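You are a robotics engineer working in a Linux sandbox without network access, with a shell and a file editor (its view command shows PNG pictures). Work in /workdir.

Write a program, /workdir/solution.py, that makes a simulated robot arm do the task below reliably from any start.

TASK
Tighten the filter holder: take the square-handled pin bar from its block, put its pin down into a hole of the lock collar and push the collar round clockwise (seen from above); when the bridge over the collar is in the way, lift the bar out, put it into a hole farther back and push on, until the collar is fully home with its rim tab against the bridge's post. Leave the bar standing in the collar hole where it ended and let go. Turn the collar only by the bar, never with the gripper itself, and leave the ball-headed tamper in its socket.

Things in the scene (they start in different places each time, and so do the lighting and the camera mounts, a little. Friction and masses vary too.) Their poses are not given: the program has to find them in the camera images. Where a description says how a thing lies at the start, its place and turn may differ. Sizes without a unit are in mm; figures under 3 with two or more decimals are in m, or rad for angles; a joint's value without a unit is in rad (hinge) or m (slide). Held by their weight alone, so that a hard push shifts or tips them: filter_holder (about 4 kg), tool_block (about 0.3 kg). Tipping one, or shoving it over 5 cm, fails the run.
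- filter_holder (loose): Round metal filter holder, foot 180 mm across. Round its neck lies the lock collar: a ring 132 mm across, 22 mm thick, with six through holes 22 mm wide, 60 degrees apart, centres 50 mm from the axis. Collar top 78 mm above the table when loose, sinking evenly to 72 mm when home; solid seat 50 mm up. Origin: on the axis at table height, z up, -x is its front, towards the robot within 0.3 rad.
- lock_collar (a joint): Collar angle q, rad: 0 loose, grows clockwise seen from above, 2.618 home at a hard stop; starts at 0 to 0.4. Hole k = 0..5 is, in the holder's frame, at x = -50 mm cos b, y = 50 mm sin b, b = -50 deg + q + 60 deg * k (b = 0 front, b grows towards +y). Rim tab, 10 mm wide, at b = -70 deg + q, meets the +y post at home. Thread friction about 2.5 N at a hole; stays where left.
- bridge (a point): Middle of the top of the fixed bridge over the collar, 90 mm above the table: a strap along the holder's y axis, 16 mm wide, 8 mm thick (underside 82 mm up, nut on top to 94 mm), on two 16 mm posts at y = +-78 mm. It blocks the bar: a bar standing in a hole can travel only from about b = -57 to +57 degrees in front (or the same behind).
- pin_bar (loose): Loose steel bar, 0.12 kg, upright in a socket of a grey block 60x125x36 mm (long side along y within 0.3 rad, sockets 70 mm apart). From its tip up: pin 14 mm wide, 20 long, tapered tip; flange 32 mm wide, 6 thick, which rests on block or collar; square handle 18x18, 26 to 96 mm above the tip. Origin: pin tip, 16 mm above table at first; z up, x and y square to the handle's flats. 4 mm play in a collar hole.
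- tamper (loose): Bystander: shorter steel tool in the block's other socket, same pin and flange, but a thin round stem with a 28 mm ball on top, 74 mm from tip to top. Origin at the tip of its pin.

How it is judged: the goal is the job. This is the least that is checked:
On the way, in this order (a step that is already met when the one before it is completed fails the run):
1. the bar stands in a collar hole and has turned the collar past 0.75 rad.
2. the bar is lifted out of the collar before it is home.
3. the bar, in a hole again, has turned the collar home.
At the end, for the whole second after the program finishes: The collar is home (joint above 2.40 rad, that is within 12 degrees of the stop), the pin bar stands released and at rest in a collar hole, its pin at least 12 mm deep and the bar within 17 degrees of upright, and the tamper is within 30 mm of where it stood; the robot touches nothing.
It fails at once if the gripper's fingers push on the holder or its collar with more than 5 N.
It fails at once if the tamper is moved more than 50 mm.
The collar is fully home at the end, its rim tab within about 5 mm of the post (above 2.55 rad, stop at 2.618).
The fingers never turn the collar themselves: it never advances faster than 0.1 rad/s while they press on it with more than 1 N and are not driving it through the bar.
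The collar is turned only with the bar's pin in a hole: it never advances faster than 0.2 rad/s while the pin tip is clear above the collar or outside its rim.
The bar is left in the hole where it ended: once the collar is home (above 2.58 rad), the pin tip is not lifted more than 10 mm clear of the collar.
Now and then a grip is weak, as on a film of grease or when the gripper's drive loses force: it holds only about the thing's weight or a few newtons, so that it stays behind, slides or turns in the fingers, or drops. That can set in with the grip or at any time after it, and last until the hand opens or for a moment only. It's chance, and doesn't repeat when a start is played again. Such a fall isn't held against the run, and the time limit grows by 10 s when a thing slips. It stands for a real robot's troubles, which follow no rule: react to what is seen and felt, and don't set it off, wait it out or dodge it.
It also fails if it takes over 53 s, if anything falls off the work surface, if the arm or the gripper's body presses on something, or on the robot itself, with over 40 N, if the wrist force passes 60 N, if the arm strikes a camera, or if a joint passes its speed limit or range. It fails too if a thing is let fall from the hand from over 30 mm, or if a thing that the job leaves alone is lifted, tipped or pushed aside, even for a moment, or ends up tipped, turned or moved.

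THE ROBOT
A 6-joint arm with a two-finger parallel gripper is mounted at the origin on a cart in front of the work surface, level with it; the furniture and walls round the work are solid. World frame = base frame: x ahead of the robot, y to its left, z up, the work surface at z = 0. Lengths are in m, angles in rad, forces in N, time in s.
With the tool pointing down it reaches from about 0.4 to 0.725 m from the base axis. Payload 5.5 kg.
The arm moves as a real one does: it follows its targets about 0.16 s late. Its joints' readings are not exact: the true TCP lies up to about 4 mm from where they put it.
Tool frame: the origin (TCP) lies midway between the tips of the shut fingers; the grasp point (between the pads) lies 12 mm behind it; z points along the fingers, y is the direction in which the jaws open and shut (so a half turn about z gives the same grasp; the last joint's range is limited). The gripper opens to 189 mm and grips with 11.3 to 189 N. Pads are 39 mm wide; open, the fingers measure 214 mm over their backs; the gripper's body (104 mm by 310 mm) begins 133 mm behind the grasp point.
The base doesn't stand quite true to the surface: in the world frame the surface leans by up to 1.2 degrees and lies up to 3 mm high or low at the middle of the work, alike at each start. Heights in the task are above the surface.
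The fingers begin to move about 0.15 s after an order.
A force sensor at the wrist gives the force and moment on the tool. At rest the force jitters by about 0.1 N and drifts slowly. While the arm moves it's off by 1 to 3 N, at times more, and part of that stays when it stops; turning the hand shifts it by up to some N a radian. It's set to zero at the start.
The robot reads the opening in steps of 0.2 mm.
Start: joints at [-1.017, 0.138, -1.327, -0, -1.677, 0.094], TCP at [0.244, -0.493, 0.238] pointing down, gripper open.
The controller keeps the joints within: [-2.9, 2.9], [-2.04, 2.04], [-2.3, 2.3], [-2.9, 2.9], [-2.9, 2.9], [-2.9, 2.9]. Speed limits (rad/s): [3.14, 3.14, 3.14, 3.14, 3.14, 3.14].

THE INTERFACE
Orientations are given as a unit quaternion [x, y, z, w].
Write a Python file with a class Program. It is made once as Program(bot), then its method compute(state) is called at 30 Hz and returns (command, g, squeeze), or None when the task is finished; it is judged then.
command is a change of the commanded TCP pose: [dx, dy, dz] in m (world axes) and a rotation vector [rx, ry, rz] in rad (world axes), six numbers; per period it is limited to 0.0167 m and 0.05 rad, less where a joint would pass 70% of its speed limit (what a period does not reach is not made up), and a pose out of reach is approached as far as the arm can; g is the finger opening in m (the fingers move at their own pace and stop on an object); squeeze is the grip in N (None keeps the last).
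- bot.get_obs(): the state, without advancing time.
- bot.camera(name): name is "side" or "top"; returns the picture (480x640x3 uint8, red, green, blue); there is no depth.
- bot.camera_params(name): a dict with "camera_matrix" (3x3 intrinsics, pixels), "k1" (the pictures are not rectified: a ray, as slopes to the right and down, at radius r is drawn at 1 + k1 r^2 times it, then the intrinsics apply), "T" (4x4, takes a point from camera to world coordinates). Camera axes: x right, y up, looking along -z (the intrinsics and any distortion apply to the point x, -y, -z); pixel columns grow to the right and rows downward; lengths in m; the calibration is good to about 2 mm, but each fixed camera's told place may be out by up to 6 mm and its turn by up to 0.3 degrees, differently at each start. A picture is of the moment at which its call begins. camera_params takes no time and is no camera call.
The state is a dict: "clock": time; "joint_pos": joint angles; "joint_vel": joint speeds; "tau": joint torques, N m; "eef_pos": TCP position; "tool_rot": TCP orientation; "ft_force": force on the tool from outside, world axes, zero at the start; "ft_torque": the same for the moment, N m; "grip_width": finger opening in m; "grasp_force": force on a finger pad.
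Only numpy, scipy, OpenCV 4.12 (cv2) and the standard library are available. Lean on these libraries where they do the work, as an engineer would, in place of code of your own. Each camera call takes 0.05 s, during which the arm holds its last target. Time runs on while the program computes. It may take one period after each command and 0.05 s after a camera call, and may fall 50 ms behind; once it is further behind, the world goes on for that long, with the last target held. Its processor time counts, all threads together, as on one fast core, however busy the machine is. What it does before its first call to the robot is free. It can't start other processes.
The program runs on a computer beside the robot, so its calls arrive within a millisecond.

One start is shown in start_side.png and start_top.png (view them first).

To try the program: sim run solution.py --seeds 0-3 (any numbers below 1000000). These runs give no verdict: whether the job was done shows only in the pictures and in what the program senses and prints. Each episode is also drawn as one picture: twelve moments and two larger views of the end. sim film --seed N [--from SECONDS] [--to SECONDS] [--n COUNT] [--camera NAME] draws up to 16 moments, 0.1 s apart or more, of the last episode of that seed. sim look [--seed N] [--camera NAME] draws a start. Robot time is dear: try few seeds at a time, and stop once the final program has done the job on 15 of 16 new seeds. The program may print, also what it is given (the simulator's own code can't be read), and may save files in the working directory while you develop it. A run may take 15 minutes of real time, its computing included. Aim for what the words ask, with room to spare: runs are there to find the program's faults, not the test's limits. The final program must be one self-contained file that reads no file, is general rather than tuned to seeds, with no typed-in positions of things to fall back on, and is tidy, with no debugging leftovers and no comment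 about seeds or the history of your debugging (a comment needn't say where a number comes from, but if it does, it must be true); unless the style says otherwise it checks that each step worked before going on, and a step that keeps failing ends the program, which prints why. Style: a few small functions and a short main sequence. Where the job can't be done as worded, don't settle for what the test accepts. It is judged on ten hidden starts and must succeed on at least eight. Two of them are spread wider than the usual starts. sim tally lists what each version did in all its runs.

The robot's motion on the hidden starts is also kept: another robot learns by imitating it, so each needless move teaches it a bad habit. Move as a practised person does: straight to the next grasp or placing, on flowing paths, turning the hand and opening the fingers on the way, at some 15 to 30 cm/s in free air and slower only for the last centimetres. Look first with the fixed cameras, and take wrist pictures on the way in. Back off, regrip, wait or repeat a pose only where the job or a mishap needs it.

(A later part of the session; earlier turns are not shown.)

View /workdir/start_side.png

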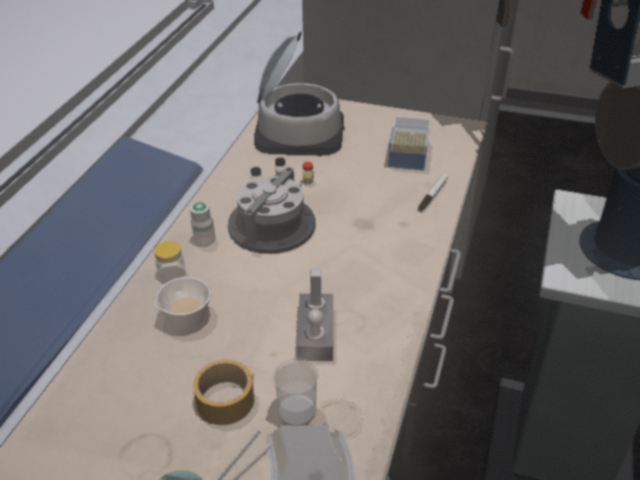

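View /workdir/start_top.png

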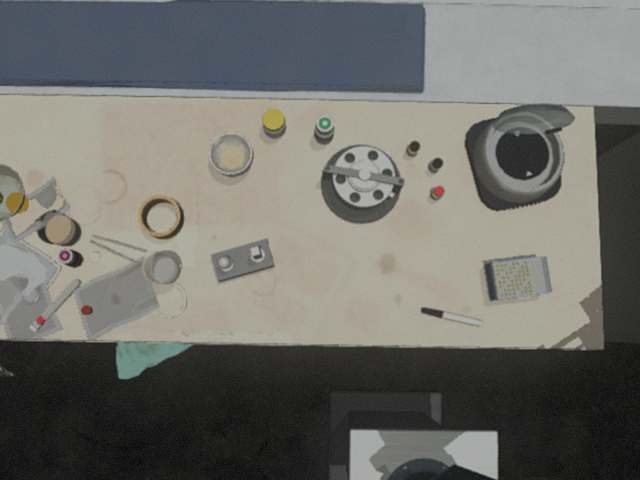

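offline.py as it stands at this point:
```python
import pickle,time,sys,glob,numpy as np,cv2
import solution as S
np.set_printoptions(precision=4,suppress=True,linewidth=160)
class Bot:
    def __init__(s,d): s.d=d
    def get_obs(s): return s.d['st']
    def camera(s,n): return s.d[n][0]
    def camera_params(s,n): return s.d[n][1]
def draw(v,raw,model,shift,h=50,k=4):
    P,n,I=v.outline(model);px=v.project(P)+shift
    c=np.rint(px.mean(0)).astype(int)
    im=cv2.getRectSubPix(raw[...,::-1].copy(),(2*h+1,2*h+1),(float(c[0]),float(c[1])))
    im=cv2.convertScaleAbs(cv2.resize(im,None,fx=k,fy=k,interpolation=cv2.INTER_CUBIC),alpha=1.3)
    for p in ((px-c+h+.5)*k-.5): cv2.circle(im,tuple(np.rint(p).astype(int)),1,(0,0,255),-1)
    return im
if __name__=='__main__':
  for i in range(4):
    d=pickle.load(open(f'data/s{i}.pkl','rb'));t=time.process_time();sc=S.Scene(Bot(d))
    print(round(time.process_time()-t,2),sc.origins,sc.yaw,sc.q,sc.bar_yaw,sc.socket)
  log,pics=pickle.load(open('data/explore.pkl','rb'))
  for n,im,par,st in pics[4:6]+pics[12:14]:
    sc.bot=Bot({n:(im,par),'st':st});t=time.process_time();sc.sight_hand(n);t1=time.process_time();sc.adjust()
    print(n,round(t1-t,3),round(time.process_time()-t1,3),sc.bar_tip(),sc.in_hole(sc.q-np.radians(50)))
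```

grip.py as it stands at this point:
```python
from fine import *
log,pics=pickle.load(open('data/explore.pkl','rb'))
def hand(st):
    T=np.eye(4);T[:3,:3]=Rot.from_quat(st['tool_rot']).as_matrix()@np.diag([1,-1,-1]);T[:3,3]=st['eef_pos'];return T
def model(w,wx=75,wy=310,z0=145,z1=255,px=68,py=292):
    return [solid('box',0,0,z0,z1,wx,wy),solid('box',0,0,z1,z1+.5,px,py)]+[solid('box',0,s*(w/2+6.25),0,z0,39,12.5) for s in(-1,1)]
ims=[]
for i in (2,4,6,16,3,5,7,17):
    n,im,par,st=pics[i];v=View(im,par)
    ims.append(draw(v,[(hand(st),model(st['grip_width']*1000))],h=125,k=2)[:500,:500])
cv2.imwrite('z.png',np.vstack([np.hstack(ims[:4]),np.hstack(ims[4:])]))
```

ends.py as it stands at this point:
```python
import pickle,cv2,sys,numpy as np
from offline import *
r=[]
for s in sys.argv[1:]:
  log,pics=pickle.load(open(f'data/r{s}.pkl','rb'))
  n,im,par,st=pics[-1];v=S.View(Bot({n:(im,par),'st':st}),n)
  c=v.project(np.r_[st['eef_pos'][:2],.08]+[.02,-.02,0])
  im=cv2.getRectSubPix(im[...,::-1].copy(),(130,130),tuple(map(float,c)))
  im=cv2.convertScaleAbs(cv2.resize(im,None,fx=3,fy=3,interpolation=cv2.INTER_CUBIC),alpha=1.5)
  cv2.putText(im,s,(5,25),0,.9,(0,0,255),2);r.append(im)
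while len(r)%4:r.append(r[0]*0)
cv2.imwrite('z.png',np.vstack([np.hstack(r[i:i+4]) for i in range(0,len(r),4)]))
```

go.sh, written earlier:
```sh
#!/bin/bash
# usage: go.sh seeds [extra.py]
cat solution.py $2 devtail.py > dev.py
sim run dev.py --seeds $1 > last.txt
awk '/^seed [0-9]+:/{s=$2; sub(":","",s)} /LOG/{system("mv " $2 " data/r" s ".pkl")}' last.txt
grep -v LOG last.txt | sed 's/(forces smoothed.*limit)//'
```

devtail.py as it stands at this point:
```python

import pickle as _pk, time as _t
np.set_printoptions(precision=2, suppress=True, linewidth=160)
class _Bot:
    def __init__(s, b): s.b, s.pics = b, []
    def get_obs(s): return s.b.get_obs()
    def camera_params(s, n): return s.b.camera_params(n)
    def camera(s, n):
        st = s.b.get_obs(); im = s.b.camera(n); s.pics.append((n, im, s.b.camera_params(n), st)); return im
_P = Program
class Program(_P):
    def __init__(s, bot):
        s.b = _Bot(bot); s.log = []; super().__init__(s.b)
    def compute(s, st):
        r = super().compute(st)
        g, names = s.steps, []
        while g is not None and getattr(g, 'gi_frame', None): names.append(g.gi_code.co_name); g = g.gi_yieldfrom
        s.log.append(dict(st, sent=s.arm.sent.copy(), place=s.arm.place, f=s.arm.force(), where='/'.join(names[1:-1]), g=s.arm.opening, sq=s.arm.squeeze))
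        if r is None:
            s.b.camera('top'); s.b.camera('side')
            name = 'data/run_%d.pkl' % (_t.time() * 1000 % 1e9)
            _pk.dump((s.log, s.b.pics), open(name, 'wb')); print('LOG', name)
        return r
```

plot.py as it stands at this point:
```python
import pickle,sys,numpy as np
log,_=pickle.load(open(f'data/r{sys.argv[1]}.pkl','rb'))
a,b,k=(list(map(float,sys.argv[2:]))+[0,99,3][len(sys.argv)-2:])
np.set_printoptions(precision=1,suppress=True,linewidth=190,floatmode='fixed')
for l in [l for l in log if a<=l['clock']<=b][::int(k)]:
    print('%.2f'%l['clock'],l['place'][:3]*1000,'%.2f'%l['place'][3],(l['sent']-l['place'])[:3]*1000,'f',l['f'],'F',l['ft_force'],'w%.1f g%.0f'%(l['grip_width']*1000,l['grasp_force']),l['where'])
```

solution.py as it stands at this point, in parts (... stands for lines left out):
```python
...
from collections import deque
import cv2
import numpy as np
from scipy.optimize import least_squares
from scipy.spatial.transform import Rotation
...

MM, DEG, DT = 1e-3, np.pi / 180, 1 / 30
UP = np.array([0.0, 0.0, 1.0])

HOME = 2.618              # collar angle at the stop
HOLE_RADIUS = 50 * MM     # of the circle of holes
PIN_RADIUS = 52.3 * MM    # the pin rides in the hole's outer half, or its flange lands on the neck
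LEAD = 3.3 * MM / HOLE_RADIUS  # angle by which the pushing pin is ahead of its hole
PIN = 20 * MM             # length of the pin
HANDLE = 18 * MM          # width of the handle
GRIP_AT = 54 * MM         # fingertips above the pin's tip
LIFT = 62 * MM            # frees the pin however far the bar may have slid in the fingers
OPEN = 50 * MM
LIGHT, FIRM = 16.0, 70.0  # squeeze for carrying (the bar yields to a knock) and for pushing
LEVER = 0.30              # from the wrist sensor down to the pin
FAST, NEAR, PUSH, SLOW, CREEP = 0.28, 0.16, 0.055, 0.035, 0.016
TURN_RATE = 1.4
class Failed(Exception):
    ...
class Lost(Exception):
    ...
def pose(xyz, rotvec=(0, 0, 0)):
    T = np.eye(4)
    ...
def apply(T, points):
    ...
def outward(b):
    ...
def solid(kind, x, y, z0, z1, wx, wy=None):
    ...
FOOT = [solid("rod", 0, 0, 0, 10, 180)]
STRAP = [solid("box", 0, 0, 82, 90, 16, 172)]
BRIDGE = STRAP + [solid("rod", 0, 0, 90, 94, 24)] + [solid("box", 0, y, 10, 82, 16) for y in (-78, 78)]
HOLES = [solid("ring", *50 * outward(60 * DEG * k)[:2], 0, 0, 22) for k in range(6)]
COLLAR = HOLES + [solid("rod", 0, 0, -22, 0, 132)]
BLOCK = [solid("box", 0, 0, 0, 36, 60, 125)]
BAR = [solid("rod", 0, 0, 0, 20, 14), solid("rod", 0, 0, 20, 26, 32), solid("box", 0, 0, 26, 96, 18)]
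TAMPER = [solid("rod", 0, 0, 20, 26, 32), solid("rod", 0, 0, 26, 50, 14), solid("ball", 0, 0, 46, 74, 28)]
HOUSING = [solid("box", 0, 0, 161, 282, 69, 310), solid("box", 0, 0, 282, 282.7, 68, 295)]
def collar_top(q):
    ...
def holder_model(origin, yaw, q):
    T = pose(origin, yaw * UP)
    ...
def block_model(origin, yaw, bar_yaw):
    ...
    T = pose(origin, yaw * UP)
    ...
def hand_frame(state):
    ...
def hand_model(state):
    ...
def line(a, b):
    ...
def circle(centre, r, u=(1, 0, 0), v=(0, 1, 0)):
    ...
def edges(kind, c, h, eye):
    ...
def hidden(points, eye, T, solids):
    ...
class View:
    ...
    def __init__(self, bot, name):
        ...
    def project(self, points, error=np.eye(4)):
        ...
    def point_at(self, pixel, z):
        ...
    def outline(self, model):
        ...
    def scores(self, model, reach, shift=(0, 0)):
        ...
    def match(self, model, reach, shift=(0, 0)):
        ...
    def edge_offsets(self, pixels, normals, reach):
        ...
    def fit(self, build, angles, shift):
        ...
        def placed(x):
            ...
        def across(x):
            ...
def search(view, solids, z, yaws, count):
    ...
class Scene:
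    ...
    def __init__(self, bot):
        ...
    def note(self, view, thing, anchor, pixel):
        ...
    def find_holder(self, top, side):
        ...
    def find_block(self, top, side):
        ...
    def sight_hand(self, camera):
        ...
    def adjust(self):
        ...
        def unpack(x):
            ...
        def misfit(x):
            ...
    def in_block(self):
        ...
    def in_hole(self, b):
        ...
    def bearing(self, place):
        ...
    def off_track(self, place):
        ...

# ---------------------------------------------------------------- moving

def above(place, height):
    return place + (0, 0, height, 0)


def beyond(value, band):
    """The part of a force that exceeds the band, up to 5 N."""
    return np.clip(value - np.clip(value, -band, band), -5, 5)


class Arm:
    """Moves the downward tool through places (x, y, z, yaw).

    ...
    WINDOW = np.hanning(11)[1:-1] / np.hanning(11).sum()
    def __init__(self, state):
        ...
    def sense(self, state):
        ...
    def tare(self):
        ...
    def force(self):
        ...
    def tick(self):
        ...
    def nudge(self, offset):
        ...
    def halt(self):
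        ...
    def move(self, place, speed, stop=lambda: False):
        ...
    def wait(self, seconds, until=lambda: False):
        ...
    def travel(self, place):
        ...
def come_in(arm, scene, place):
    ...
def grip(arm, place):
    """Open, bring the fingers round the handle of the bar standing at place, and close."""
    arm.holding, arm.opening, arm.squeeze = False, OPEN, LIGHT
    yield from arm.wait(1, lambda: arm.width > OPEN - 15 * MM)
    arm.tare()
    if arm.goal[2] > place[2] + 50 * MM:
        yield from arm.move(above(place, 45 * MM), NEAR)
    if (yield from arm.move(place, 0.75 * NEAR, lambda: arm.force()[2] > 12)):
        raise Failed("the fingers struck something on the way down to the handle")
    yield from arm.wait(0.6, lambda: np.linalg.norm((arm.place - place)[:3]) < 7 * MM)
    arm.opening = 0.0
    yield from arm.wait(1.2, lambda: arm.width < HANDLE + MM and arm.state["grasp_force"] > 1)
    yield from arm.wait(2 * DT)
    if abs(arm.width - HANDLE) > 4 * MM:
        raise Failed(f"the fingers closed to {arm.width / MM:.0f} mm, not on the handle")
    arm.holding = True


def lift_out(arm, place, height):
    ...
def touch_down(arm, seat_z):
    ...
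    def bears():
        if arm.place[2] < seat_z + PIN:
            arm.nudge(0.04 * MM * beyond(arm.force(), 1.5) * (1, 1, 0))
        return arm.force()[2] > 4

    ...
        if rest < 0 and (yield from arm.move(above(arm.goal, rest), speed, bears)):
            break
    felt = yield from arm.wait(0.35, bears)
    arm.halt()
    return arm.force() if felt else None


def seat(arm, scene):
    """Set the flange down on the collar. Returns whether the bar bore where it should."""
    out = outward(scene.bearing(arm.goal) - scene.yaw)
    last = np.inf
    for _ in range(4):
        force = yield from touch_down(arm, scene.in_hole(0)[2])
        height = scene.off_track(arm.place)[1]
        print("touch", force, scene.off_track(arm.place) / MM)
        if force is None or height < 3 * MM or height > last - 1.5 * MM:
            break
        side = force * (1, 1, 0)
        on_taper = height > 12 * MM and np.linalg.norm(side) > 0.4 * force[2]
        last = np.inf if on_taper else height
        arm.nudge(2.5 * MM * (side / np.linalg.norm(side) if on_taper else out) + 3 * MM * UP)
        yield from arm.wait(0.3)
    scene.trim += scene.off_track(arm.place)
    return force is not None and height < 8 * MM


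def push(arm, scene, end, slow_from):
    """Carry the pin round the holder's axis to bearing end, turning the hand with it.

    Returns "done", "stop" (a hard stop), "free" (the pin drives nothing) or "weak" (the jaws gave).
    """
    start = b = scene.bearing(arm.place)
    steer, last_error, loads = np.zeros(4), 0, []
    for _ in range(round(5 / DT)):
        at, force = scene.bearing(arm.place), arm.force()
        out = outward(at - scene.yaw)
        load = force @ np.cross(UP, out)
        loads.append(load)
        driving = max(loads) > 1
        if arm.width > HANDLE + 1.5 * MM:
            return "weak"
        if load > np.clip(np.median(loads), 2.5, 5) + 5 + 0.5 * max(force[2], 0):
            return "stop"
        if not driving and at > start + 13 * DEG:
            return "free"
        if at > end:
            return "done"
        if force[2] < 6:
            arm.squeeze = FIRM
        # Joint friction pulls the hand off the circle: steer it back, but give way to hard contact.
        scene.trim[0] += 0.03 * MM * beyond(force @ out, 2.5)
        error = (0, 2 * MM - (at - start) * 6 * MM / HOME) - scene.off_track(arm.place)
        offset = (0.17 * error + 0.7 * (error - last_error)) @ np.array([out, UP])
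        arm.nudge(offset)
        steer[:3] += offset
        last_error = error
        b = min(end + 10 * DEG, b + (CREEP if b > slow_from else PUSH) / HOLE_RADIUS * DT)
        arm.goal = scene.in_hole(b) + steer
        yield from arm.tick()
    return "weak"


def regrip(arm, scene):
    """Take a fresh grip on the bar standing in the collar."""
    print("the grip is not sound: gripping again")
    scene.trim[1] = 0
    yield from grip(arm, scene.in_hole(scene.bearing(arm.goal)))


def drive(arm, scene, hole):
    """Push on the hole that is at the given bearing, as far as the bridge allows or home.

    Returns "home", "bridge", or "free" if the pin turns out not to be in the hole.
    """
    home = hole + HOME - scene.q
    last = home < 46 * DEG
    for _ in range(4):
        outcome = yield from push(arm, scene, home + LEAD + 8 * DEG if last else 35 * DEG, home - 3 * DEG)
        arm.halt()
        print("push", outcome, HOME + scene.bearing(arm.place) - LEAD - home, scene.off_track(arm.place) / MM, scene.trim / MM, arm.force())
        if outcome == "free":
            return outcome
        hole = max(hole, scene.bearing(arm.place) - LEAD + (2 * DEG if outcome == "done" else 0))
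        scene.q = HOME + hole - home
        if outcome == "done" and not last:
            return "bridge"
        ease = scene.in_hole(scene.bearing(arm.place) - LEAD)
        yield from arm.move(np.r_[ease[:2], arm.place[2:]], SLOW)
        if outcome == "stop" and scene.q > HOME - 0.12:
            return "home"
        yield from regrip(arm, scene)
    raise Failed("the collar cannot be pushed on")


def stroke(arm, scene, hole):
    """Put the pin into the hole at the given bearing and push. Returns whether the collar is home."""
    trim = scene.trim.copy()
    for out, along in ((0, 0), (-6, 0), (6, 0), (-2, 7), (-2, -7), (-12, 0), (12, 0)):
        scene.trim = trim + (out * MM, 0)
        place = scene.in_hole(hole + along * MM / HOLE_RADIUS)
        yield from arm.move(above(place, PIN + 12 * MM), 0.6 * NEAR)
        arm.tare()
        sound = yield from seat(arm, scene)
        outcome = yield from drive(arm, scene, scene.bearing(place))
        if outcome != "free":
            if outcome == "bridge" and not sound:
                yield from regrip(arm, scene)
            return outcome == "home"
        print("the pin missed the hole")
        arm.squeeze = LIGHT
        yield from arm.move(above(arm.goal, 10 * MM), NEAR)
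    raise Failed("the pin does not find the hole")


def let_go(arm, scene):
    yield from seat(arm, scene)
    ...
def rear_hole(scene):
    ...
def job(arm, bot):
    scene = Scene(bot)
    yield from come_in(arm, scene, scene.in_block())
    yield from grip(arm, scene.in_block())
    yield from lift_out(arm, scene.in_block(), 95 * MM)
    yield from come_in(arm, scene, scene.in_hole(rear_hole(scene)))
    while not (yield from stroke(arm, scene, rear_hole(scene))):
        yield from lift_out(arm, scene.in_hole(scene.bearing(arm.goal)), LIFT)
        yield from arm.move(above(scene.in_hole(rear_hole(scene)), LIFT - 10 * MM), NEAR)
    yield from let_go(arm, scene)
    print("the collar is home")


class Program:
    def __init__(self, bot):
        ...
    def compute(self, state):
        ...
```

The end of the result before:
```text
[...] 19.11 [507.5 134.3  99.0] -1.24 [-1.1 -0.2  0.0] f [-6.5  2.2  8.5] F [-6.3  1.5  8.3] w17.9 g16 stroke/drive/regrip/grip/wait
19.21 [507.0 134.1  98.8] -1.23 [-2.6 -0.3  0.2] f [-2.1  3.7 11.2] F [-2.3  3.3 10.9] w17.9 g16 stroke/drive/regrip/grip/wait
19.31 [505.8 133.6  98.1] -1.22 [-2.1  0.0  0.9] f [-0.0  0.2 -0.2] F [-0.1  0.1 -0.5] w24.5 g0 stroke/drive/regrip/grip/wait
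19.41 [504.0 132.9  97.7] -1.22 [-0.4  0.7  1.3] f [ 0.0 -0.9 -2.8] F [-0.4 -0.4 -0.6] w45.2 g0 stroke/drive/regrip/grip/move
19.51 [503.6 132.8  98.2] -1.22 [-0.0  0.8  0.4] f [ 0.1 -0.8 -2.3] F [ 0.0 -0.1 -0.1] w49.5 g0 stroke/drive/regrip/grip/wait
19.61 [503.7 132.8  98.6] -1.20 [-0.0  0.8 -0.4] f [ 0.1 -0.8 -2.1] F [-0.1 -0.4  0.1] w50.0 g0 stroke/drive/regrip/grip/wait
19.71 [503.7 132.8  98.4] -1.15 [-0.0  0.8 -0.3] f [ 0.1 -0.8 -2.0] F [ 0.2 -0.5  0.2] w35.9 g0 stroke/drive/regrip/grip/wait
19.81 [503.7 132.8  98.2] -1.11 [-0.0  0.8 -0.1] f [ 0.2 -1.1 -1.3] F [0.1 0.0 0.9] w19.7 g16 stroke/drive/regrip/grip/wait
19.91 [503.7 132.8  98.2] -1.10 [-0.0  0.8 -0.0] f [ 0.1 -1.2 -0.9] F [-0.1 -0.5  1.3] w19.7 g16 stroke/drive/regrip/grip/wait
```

```bash
cd /workdir; cat > moved.py <<'E'
from offline import *
r=[]
for s in sys.argv[1:]:
  log,pics=pickle.load(open(f'data/r{s}.pkl','rb'))
  d={n:(im,par) for n,im,par,st in pics[:2]};d['st']=pics[0][3];sc=S.Scene(Bot(d));o=sc.origins['holder']
  out=[]
  for n,im,par,st in (pics[1],pics[-1]):
    v=S.View(Bot({n:(im,par),'st':st}),n)
    build=lambda y:[(S.pose(o,y*S.UP),S.BRIDGE+S.FOOT)]
    y=max(sc.yaw+np.arange(-.3,.3,.02),key=lambda y:v.match(build(y),10)[0])
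    (y,),a,p=v.fit(build,(y,),v.match(build(y),10)[1]);out.append(np.r_[y,p-v.project(a)])
    if len(out)==1: sh=out[0][1:]
    r.append(draw(v,im,build(out[0][0]),sh))
  print(s,'holder yaw, px shift:',out[1]-out[0])
cv2.imwrite('z.png',np.vstack([np.hstack(r[i:i+4]) for i in range(0,len(r),4)]))
E
python3 moved.py 0 1 2 3
```

View /workdir/z.png

```text
0 holder yaw, px shift: [-0.0347 -0.6751  1.7913]
1 holder yaw, px shift: [-0.0469 -1.7895  3.2919]
2 holder yaw, px shift: [-0.0537 -2.2915  0.6779]
3 holder yaw, px shift: [-0.0147 -0.0918  0.116 ]
```

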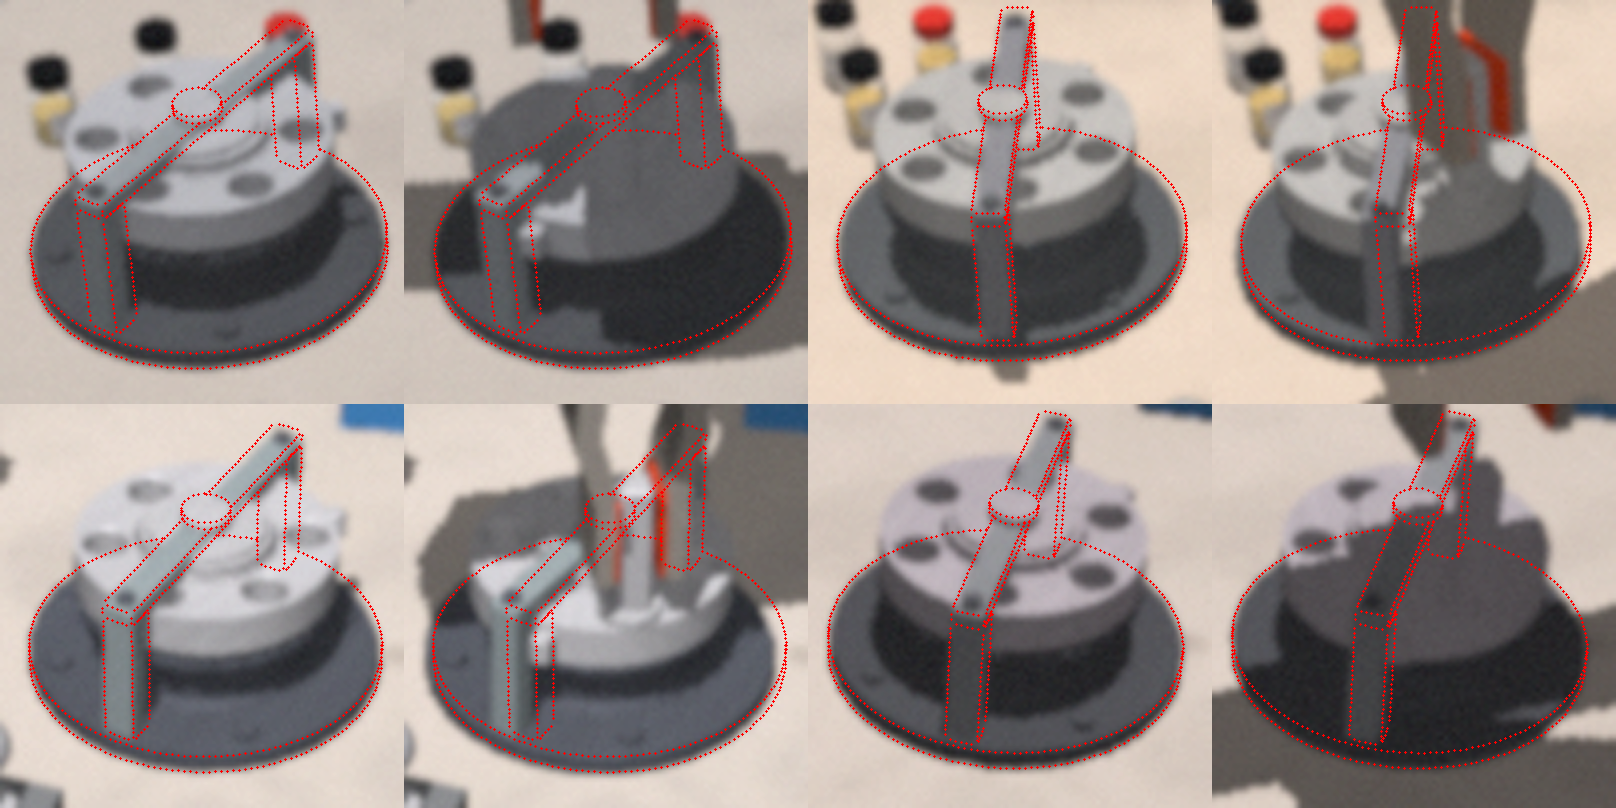

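```bash
cd /workdir; cat > edit2.py <<'E'
s=open('solution.py').read()
def rep(a,b):
    global s
    assert s.count(a)==1,a
    s=s.replace(a,b)
def between(a,b,new):
    global s
    i=s.index(a);j=s.index(b,i);s=s[:i]+new+s[j:]
rep('LEAD = 3.3 * MM / HOLE_RADIUS  # angle by which the pushing pin is ahead of its hole',
'''RIDE = np.array([-1.0, 2.0]) * MM  # outward and upward offset of the bar from its seat while pushing
LEAD = 3.7 * MM / HOLE_RADIUS      # angle by which the pushing pin is ahead of its hole
BASE_STICTION = 0.005     # how far the base joint falls behind when it reverses''')
rep('''def beyond(value, band):
    """The part of a force that exceeds the band, up to 5 N."""
    return np.clip(value - np.clip(value, -band, band), -5, 5)''','''def beyond(force, low, high):
    """The part of a force that lies outside the band, up to 4 N."""
    return np.clip(force - np.clip(force, low, high), -4, 4)''')
rep('beyond(arm.force(), 1.5)','beyond(arm.force(), -1.5, 1.5)')
rep('''    arm.opening = 0.0
    yield from arm.wait(1.2, lambda: arm.width < HANDLE + MM and arm.state["grasp_force"] > 1)
    yield from arm.wait(2 * DT)
    if abs(arm.width - HANDLE) > 4 * MM:''','''    arm.opening, arm.squeeze = 0.0, 2 * LIGHT
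    yield from arm.wait(1.2, lambda: arm.width < 1.5 * HANDLE)
    yield from arm.wait(3 * DT)
    if not HANDLE - 4 * MM < arm.width < HANDLE + 7 * MM:''')
between('def seat(arm','def stroke(','''def seat(arm, scene):
    """Set the flange down on the collar. Returns whether the bar bore where it should."""
    out = outward(scene.bearing(arm.goal) - scene.yaw)
    deepest = np.array([0, np.inf])
    for _ in range(4):
        force = yield from touch_down(arm, scene.in_hole(0)[2])
        offset = scene.off_track(arm.place)
        print("touch", force, offset / MM)
        if offset[1] > deepest[1] - 1.5 * MM:
            break
        deepest = offset
        if force is None or offset[1] < 3.5 * MM:
            break
        # Too high: the pin's taper is on the hole's edge, or else the flange may be on the neck.
        side = force * (1, 1, 0)
        on_taper = offset[1] > 11 * MM and np.linalg.norm(side) > 0.5 * force[2]
        arm.nudge(2 * MM * (side / np.linalg.norm(side) if on_taper else out) + 3 * MM * UP)
        yield from arm.wait(0.3)
    scene.trim += deepest
    return force is not None and scene.trim[1] < 8 * MM


def push(arm, scene, end, stop=np.inf):
    """Carry the pin round the holder's axis up to bearing end, turning the hand with it.

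    Returns "done", "stop" (felt near the bearing given for it), "jam", "free" (the pin drives
    nothing) or "weak" (the jaws gave way).
    """
    start = b = scene.bearing(arm.place)
    steer = BASE_STICTION * np.cross(UP, arm.place[:3])
    arm.nudge(steer)
    last_error, loads, narrowest = 0, [], arm.width
    for _ in range(round(5 / DT)):
        at, force = scene.bearing(arm.place), arm.force()
        out = outward(at - scene.yaw)
        loads.append(force @ np.cross(UP, out))
        driving = [load for load in loads if load > 1]
        excess = min(loads[-2:]) - (np.median(driving) if len(driving) > 12 else 3) - 0.3 * max(force[2], 0)
        narrowest = min(narrowest, arm.width)
        if arm.width > narrowest + 1.5 * MM:
            return "weak"
        if excess > 1.6 and at > stop - 4 * DEG:
            return "stop"
        if excess > 8:
            return "jam"
        if not driving and at > start + 13 * DEG:
            return "free"
        if at > end:
            return "done"
        if force[2] < 6:
            arm.squeeze = FIRM
        # Joint friction pulls the hand off the circle: steer it back, but give way to side loads.
        scene.trim[0] += 0.05 * MM * beyond(force @ out, -2.2, 1)
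        error = RIDE - (0, (at - start) * 6 * MM / HOME) - scene.off_track(arm.place)
        offset = (0.17 * error + 0.7 * (error - last_error)) @ np.array([out, UP])
        arm.nudge(offset)
        steer, last_error = steer + offset, error
        b = min(end + 10 * DEG, b + (CREEP if b > stop - 6 * DEG else PUSH) / HOLE_RADIUS * DT)
        arm.goal = scene.in_hole(b) + np.r_[steer, 0]
        yield from arm.tick()
    return "jam"


def standing(arm, scene, back=0):
    """The hand's place on the bar seated where it is now, or a little farther back."""
    return np.r_[scene.in_hole(scene.bearing(arm.goal) - back)[:3], arm.goal[3]]


def regrip(arm, scene):
    """Take a fresh grip on the bar that stands in the collar."""
    print("the grip is not sound: gripping again")
    scene.trim[1] = 0
    yield from grip(arm, standing(arm, scene))


def drive(arm, scene, hole):
    """Push on the hole that is at the given bearing, as far as the bridge allows or home.

    Returns "home", "bridge", or "free" if the pin turns out not to be in the hole.
    """
    home = hole + HOME - scene.q
    last = home < 46 * DEG
    limits = (home + LEAD + 7 * DEG, home + LEAD) if last else (35 * DEG,)
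    for _ in range(4):
        outcome = yield from push(arm, scene, *limits)
        arm.halt()
        print("push", outcome, HOME + scene.bearing(arm.place) - LEAD - home, scene.off_track(arm.place) / MM, scene.trim / MM, arm.force())
        if outcome == "free":
            return outcome
        coasting = 2 * DEG if outcome == "done" else 0
        hole = np.clip(scene.bearing(arm.place) - LEAD + coasting, hole, home)
        scene.q = HOME + hole - home
        if outcome == "done" and not last:
            return "bridge"
        eased = standing(arm, scene, 0.7 * LEAD)
        yield from arm.move(above(eased, arm.place[2] - eased[2]), SLOW)
        if outcome in ("done", "stop"):
            return "home"
        yield from arm.wait(0.3)
        yield from regrip(arm, scene)
    raise Failed("the collar cannot be pushed on")


''')
rep('lift_out(arm, scene.in_hole(scene.bearing(arm.goal)), LIFT)','lift_out(arm, standing(arm, scene), LIFT)')
open('solution.py','w').write(s)
E
python3 edit2.py
python3 - <<'E'
s=open('/workdir/devtail.py').read()
s=s.replace("        s.log.append(dict(st,","        sc = s.steps.gi_frame.f_locals.get('scene') if s.steps.gi_frame else None\n        ex = dict(b=sc.bearing(s.arm.place), off=sc.off_track(s.arm.place), trim=sc.trim.copy(), yaw=sc.yaw) if sc else dict(b=0, off=np.zeros(2), trim=np.zeros(2), yaw=0)\n        s.log.append(dict(st, **ex,")
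open('/workdir/devtail.py','w').write(s)
E
cat > pp.py <<'E'
import pickle,sys,numpy as np
log,_=pickle.load(open(f'data/r{sys.argv[1]}.pkl','rb'))
a,b,k=(list(map(float,sys.argv[2:]))+[0,99,3][len(sys.argv)-2:])
for l in [l for l in log if a<=l['clock']<=b and ('stroke' in l['where'] or 'let_go' in l['where'] or len(sys.argv)>2)][::int(k)]:
    w=l['b']-l['yaw'];o=np.array([-np.cos(w),np.sin(w),0]);f=l['f']
    print('%.2f b%6.1f r%5.1f z%5.1f trim%5.1f%5.1f  Fr%5.1f Ft%5.1f Fz%5.1f w%.1f g%.0f'%(l['clock'],np.degrees(l['b']),*(l['off']+l['trim'])*1e3,*l['trim']*1e3,f@o,f@np.cross([0,0,1],o),f[2],l['grip_width']*1e3,l['grasp_force']),l['where'][-22:])
E
./go.sh 1-4; python3 pp.py 1; python3 moved.py 1 2 3 4;python3 ends.py 1 2 3 4
```

View /workdir/z.png

```text
seed 1: ran (18.55 s, 0.65 s of it while the program computed)
  peaks : {'wrist_N': 15.92, 'joint_speed': 0.54}
  printed:
    touch [-1.43 -1.53  7.8 ] [ 0.13 -0.64]
    push done 1.4251518380673502 [-1.5  -1.18] [-0.4  -0.64] [ 1.24 -4.61 -1.63]
    touch [-1.16 -0.35  6.42] [0.02 9.61]
    touch [-0.91 -0.5   5.46] [1.63 0.24]
    push stop 2.629674999043048 [-1.01 -0.89] [-0.11 -0.4 ] [-0.93 -7.67 -0.26]
    touch [0.42 0.94 4.11] [-1.22  1.09]
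    the collar is home
seed 2: ran (17.83 s, 0.6 s of it while the program computed)
  peaks : {'wrist_N': 13.86, 'joint_speed': 0.49}
  printed:
    touch [-0.71 -0.35  4.02] [0.01 0.69]
    push done 1.4162815640802886 [-0.99 -0.38] [-0.29  0.69] [-0.63 -4.55 -0.09]
    touch [-1.33  0.2   6.74] [-0.01 -0.28]
    push stop 2.6278738148579723 [-1.01 -0.83] [-0.67  0.41] [-5.54 -5.5   1.11]
    touch [-1.05 -2.7   4.12] [-0.93  1.29]
    the collar is home
seed 3: ran (18.81 s, 0.68 s of it while the program computed)
  peaks : {'wrist_N': 14.73, 'joint_speed': 0.49}
  printed:
    touch [-1.63 -0.14  9.38] [ 0.04 -0.26]
    push done 1.4173672357747022 [-1.08 -0.47] [ 0.4  -0.26] [ 1.13 -4.84 -0.76]
    touch [-1.04  1.54  5.48] [-0.03  0.19]
    push stop 2.643539163467657 [-0.89 -0.87] [ 0.04 -0.06] [-4.52 -6.63  0.72]
    touch [-2.35 -0.76  4.82] [-1.    1.17]
    the collar is home
seed 4: ran (17.73 s, 0.7 s of it while the program computed)
  peaks : {'wrist_N': 14.2, 'joint_speed': 0.48}
  printed:
    touch [-2.   -0.58  6.54] [ 0.   -0.76]
    push done 1.4425865136684481 [-1.03 -0.22] [ 0.57 -0.76] [-2.11 -3.69 -2.61]
    touch [-1.5  -0.25  7.16] [-0.02 -0.16]
    push stop 2.61916661540433 [-0.86 -0.65] [ 0.82 -0.91] [-5.71 -6.04  0.25]
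    touch [-5.01 -4.92  4.13] [-0.9   1.71]
    the collar is home
seed 1 drawn, picture: /workdir/pics/film_15_1.png
seed 2 drawn, picture: /workdir/pics/film_15_2.png
seed 3 drawn, picture: /workdir/pics/film_15_3.png
seed 4 drawn, picture: /workdir/pics/film_15_4.png
4 run
6.93 b -33.7 r  1.8 z 84.1 trim  0.0  0.0  Fr  1.4 Ft  1.0 Fz -2.2 w18.5 g16 stroke/move
7.08 b -40.8 r -0.7 z 79.0 trim  0.0  0.0  Fr  0.7 Ft  0.8 Fz  4.8 w18.5 g16 stroke/move
7.18 b -42.2 r -1.7 z 66.7 trim  0.0  0.0  Fr  0.0 Ft -0.1 Fz -3.1 w18.5 g16 e/seat/touch_down/move
7.28 b -41.4 r -1.0 z 53.5 trim  0.0  0.0  Fr  0.2 Ft -0.3 Fz -3.1 w18.5 g16 e/seat/touch_down/move
7.38 b -40.9 r -0.6 z 42.5 trim  0.0  0.0  Fr  0.2 Ft -0.2 Fz -3.2 w18.5 g16 e/seat/touch_down/move
7.48 b -40.6 r -0.3 z 34.5 trim  0.0  0.0  Fr  0.2 Ft -0.2 Fz -3.1 w18.5 g16 e/seat/touch_down/move
7.58 b -40.4 r -0.2 z 29.1 trim  0.0  0.0  Fr  0.1 Ft -0.2 Fz -2.5 w18.5 g16 e/seat/touch_down/move
7.68 b -40.4 r -0.1 z 25.0 trim  0.0  0.0  Fr  0.1 Ft -0.2 Fz -2.1 w18.5 g16 e/seat/touch_down/move
7.78 b -40.4 r -0.1 z 21.2 trim  0.0  0.0  Fr  0.1 Ft -0.2 Fz -2.1 w18.5 g16 e/seat/touch_down/move
7.88 b -40.3 r -0.1 z 17.5 trim  0.0  0.0  Fr  0.1 Ft -0.2 Fz -2.4 w18.5 g16 e/seat/touch_down/move
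7.98 b -40.3 r -0.1 z 13.9 trim  0.0  0.0  Fr  0.1 Ft -0.2 Fz -2.0 w18.5 g16 e/seat/touch_down/move
8.08 b -40.3 r -0.1 z 10.5 trim  0.0  0.0  Fr  0.1 Ft -0.2 Fz -2.2 w18.5 g16 e/seat/touch_down/move
8.18 b -40.4 r  0.1 z  7.7 trim  0.0  0.0  Fr  0.1 Ft -0.2 Fz -2.6 w18.5 g16 e/seat/touch_down/move
8.28 b -40.5 r  0.2 z  5.6 trim  0.0  0.0  Fr  0.1 Ft -0.2 Fz -2.3 w18.5 g16 e/seat/touch_down/move
8.38 b -40.5 r  0.2 z  3.9 trim  0.0  0.0  Fr  0.1 Ft -0.2 Fz -2.0 w18.5 g16 e/seat/touch_down/move
8.48 b -40.5 r  0.2 z  2.3 trim  0.0  0.0  Fr  0.1 Ft -0.2 Fz -2.5 w18.5 g16 e/seat/touch_down/move
8.58 b -40.5 r  0.2 z  0.6 trim  0.0  0.0  Fr  0.1 Ft -0.2 Fz -2.4 w18.5 g16 e/seat/touch_down/move
8.68 b -40.6 r  0.1 z -0.6 trim  0.2 -0.6  Fr  2.1 Ft -0.3 Fz  7.8 w18.5 g16 stroke/drive/push
8.78 b -40.7 r  0.0 z -1.0 trim  0.5 -0.6  Fr  3.0 Ft -0.7 Fz 11.4 w18.5 g16 stroke/drive/push
8.88 b -40.2 r -0.3 z -1.0 trim  0.8 -0.6  Fr  3.3 Ft  1.4 Fz 12.2 w18.5 g16 stroke/drive/push
8.98 b -38.3 r -1.1 z -0.2 trim  1.2 -0.6  Fr  3.8 Ft  1.6 Fz  4.4 w18.4 g16 stroke/drive/push
9.08 b -33.4 r -0.5 z  0.5 trim  1.4 -0.6  Fr -2.8 Ft  4.4 Fz -3.3 w17.9 g70 stroke/drive/push
9.18 b -27.0 r  0.8 z  1.0 trim  1.0 -0.6  Fr -4.7 Ft  4.0 Fz -2.3 w17.9 g70 stroke/drive/push
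9.28 b -20.8 r  0.8 z  0.8 trim  0.7 -0.6  Fr -3.7 Ft  3.9 Fz -2.2 w17.9 g70 stroke/drive/push
9.38 b -14.4 r  0.4 z  0.5 trim  0.6 -0.6  Fr -2.3 Ft  3.7 Fz -2.0 w17.9 g70 stroke/drive/push
9.48 b  -7.9 r -0.1 z  0.2 trim  0.6 -0.6  Fr -2.1 Ft  3.7 Fz -2.5 w17.9 g70 stroke/drive/push
9.58 b  -1.5 r -0.3 z  0.1 trim  0.6 -0.6  Fr -2.3 Ft  3.8 Fz -1.8 w17.9 g70 stroke/drive/push
9.68 b   4.9 r -0.4 z -0.1 trim  0.5 -0.6  Fr -3.2 Ft  3.9 Fz -2.6 w17.9 g70 stroke/drive/push
9.78 b  11.2 r -0.4 z -0.1 trim  0.2 -0.6  Fr -4.7 Ft  4.2 Fz -2.2 w17.9 g70 stroke/drive/push
9.88 b  17.1 r  0.5 z -0.2 trim -0.2 -0.6  Fr -4.9 Ft  4.1 Fz  0.0 w17.9 g70 stroke/drive/push
9.98 b  22.6 r  1.4 z -2.1 trim -0.4 -0.6  Fr -1.9 Ft  3.5 Fz  0.5 w17.9 g70 stroke/drive/push
10.08 b  29.6 r -1.2 z -2.1 trim -0.4 -0.6  Fr -1.4 Ft  3.2 Fz  0.8 w17.9 g70 stroke/drive/push
11.55 b  -4.5 r -9.1 z 60.1 trim -0.4 -0.6  Fr  0.3 Ft -0.1 Fz -1.8 w18.0 g16 stroke/move
11.65 b -13.6 r -8.2 z 59.9 trim -0.4 -0.6  Fr -0.0 Ft -0.0 Fz -2.0 w18.0 g16 stroke/move
11.75 b -21.2 r -5.8 z 58.4 trim -0.4 -0.6  Fr  0.1 Ft  0.1 Fz  0.7 w18.0 g16 e/seat/touch_down/move
11.85 b -25.7 r -4.1 z 54.1 trim -0.4 -0.6  Fr  0.2 Ft  0.2 Fz  1.2 w18.0 g16 e/seat/touch_down/move
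11.95 b -27.6 r -3.4 z 47.3 trim -0.4 -0.6  Fr  0.1 Ft  0.0 Fz  0.8 w18.0 g16 e/seat/touch_down/move
12.05 b -27.8 r -2.8 z 39.3 trim -0.4 -0.6  Fr -0.1 Ft -0.1 Fz -0.6 w18.0 g16 e/seat/touch_down/move
12.15 b -27.2 r -1.8 z 32.0 trim -0.4 -0.6  Fr -0.0 Ft -0.2 Fz -1.2 w18.0 g16 e/seat/touch_down/move
12.25 b -26.8 r -1.2 z 26.4 trim -0.4 -0.6  Fr -0.1 Ft -0.1 Fz -0.5 w18.0 g16 e/seat/touch_down/move
12.35 b -26.6 r -0.8 z 21.7 trim -0.4 -0.6  Fr -0.1 Ft -0.1 Fz -0.6 w18.0 g16 e/seat/touch_down/move
12.45 b -26.5 r -0.6 z 17.5 trim -0.4 -0.6  Fr -0.1 Ft -0.1 Fz -0.0 w18.0 g16 e/seat/touch_down/move
12.55 b -26.5 r -0.5 z 13.6 trim -0.4 -0.6  Fr -0.1 Ft -0.1 Fz  0.0 w18.0 g16 e/seat/touch_down/move
12.65 b -26.4 r -0.4 z 10.0 trim -0.4 -0.6  Fr -0.1 Ft -0.1 Fz -0.1 w18.0 g16 e/seat/touch_down/move
12.75 b -26.4 r -0.2 z  7.8 trim -0.4 -0.6  Fr  1.7 Ft -0.1 Fz -2.9 w18.0 g16 stroke/seat/wait
12.85 b -26.9 r  0.3 z  7.7 trim -0.4 -0.6  Fr  0.3 Ft  0.1 Fz  0.3 w18.0 g16 stroke/seat/wait
12.95 b -26.4 r  1.6 z  8.1 trim -0.4 -0.6  Fr -0.0 Ft -0.1 Fz  0.1 w18.0 g16 stroke/seat/wait
13.05 b -26.1 r  2.2 z  9.1 trim -0.4 -0.6  Fr -0.1 Ft -0.1 Fz -0.1 w18.0 g16 e/seat/touch_down/move
13.15 b -26.1 r  2.4 z  9.9 trim -0.4 -0.6  Fr -0.1 Ft -0.1 Fz -0.3 w18.0 g16 e/seat/touch_down/move
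13.25 b -26.1 r  2.3 z 10.3 trim -0.4 -0.6  Fr -0.1 Ft -0.1 Fz -0.2 w18.0 g16 e/seat/touch_down/move
13.35 b -26.2 r  2.1 z 10.1 trim -0.4 -0.6  Fr -0.1 Ft -0.1 Fz  0.8 w18.0 g16 e/seat/touch_down/move
13.45 b -26.5 r  1.6 z  8.2 trim -0.4 -0.6  Fr -0.2 Ft -0.1 Fz -0.4 w18.0 g16 e/seat/touch_down/move
13.55 b -26.6 r  1.5 z  6.2 trim -0.4 -0.6  Fr -0.1 Ft -0.1 Fz -0.4 w18.0 g16 e/seat/touch_down/move
13.65 b -26.6 r  1.4 z  4.5 trim -0.4 -0.6  Fr -0.1 Ft -0.1 Fz -0.5 w18.0 g16 e/seat/touch_down/move
13.75 b -26.7 r  1.4 z  3.0 trim -0.4 -0.6  Fr -0.1 Ft -0.1 Fz -0.3 w18.0 g16 e/seat/touch_down/move
13.85 b -26.7 r  1.3 z  1.6 trim -0.4 -0.6  Fr -0.1 Ft -0.1 Fz -0.8 w18.0 g16 e/seat/touch_down/move
13.95 b -26.8 r  1.2 z  0.2 trim -0.4 -0.6  Fr -0.1 Ft -0.1 Fz -0.1 w18.0 g16 e/seat/touch_down/move
14.05 b -27.0 r  1.4 z -1.1 trim  1.3 -0.4  Fr  2.0 Ft -2.4 Fz 15.2 w17.7 g70 stroke/drive/push
14.15 b -26.6 r  1.7 z -1.3 trim  1.4 -0.4  Fr -1.4 Ft  1.1 Fz 14.6 w17.7 g70 stroke/drive/push
14.25 b -24.4 r  1.7 z -0.6 trim  1.4 -0.4  Fr  0.3 Ft  1.2 Fz  9.0 w17.7 g70 stroke/drive/push
14.35 b -20.4 r  0.6 z -0.3 trim  1.4 -0.4  Fr -0.5 Ft  2.8 Fz  5.0 w17.7 g70 stroke/drive/push
14.45 b -15.7 r -0.6 z  1.7 trim  1.9 -0.4  Fr  7.5 Ft  4.4 Fz -1.5 w17.7 g70 stroke/drive/push
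14.55 b  -9.5 r -0.0 z  2.5 trim  2.1 -0.4  Fr -3.2 Ft  4.0 Fz -0.5 w17.7 g70 stroke/drive/push
14.65 b  -3.3 r  0.4 z  2.0 trim  1.7 -0.4  Fr -4.7 Ft  4.0 Fz  0.6 w17.7 g70 stroke/drive/push
14.75 b   3.0 r  0.8 z  1.1 trim  1.3 -0.4  Fr -4.4 Ft  3.9 Fz -0.2 w17.7 g70 stroke/drive/push
14.85 b   9.3 r  0.9 z  0.8 trim  1.0 -0.4  Fr -5.2 Ft  4.0 Fz  0.0 w17.7 g70 stroke/drive/push
14.95 b  15.1 r  1.8 z  0.2 trim  0.5 -0.4  Fr -4.7 Ft  3.8 Fz  1.4 w17.7 g70 stroke/drive/push
15.05 b  21.1 r  1.4 z -1.5 trim  0.5 -0.4  Fr -0.2 Ft  2.8 Fz  3.5 w17.7 g70 stroke/drive/push
15.15 b  27.9 r -1.0 z -1.0 trim  0.5 -0.4  Fr -1.3 Ft  3.3 Fz  0.0 w17.7 g70 stroke/drive/push
15.25 b  33.5 r -1.0 z -0.8 trim  0.4 -0.4  Fr -2.7 Ft  3.4 Fz -1.3 w17.7 g70 stroke/drive/push
15.35 b  37.5 r -0.7 z -0.8 trim  0.3 -0.4  Fr -3.8 Ft  3.0 Fz -0.5 w17.7 g70 stroke/drive/push
15.45 b  40.2 r -0.7 z -0.8 trim  0.0 -0.4  Fr -3.8 Ft  3.0 Fz -0.1 w17.7 g70 stroke/drive/push
15.55 b  42.2 r -0.8 z -1.0 trim -0.1 -0.4  Fr -2.5 Ft  2.8 Fz  0.2 w17.7 g70 stroke/drive/push
15.65 b  44.0 r -1.1 z -1.2 trim -0.1 -0.4  Fr -1.9 Ft  2.8 Fz -0.5 w17.7 g70 stroke/drive/push
15.75 b  45.3 r -1.1 z  1.3 trim -0.1 -0.4  Fr -3.2 Ft  8.1 Fz  0.3 w17.7 g70 stroke/drive/move
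15.85 b  45.1 r -1.2 z  1.1 trim -0.1 -0.4  Fr -1.1 Ft  2.4 Fz  1.5 w17.7 g70 o/seat/touch_down/move
15.95 b  44.1 r -1.6 z  0.8 trim -0.1 -0.4  Fr  1.1 Ft -1.3 Fz  3.2 w17.7 g70 o/seat/touch_down/move
16.05 b  42.8 r -1.3 z  0.7 trim -1.3  0.7  Fr  0.1 Ft -1.0 Fz  4.1 w17.7 g70 let_go/wait
16.15 b  42.1 r -1.3 z  0.5 trim -1.3  0.7  Fr  0.5 Ft -1.4 Fz  6.5 w17.7 g70 let_go/wait
16.25 b  41.9 r -1.5 z  0.5 trim -1.3  0.7  Fr  0.1 Ft -0.1 Fz  1.4 w24.1 g0 let_go/move
16.35 b  41.7 r -1.6 z  0.5 trim -1.3  0.7  Fr -0.1 Ft -0.2 Fz  1.2 w45.2 g0 let_go/move
16.45 b  41.4 r -1.4 z  0.5 trim -1.3  0.7  Fr -0.5 Ft -0.6 Fz  1.0 w49.5 g0 let_go/move
16.55 b  39.7 r  0.1 z  5.2 trim -1.3  0.7  Fr  0.2 Ft  0.1 Fz -2.9 w50.0 g0 let_go/move
16.65 b  40.4 r -0.7 z 19.0 trim -1.3  0.7  Fr  0.0 Ft -0.2 Fz -0.1 w50.0 g0 let_go/move
16.75 b  41.4 r -1.4 z 35.6 trim -1.3  0.7  Fr -0.1 Ft -0.1 Fz  1.3 w50.0 g0 let_go/wait
16.85 b  42.0 r -1.6 z 51.4 trim -1.3  0.7  Fr  0.0 Ft -0.1 Fz  1.2 w50.0 g0 let_go/wait
16.95 b  42.4 r -1.7 z 63.4 trim -1.3  0.7  Fr  0.0 Ft -0.1 Fz  3.4 w50.0 g0 let_go/wait
17.05 b  42.6 r -1.7 z 68.8 trim -1.3  0.7  Fr  0.0 Ft -0.1 Fz  1.8 w50.0 g0 let_go/wait
1 holder yaw, px shift: [-0.0309  0.2831  0.035 ]
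2 holder yaw, px shift: [ 0.0043 -0.2011 -0.0531]
3 holder yaw, px shift: [-0.0074 -0.0144  0.1004]
4 holder yaw, px shift: [-0.039  -0.4239  1.8462]
```

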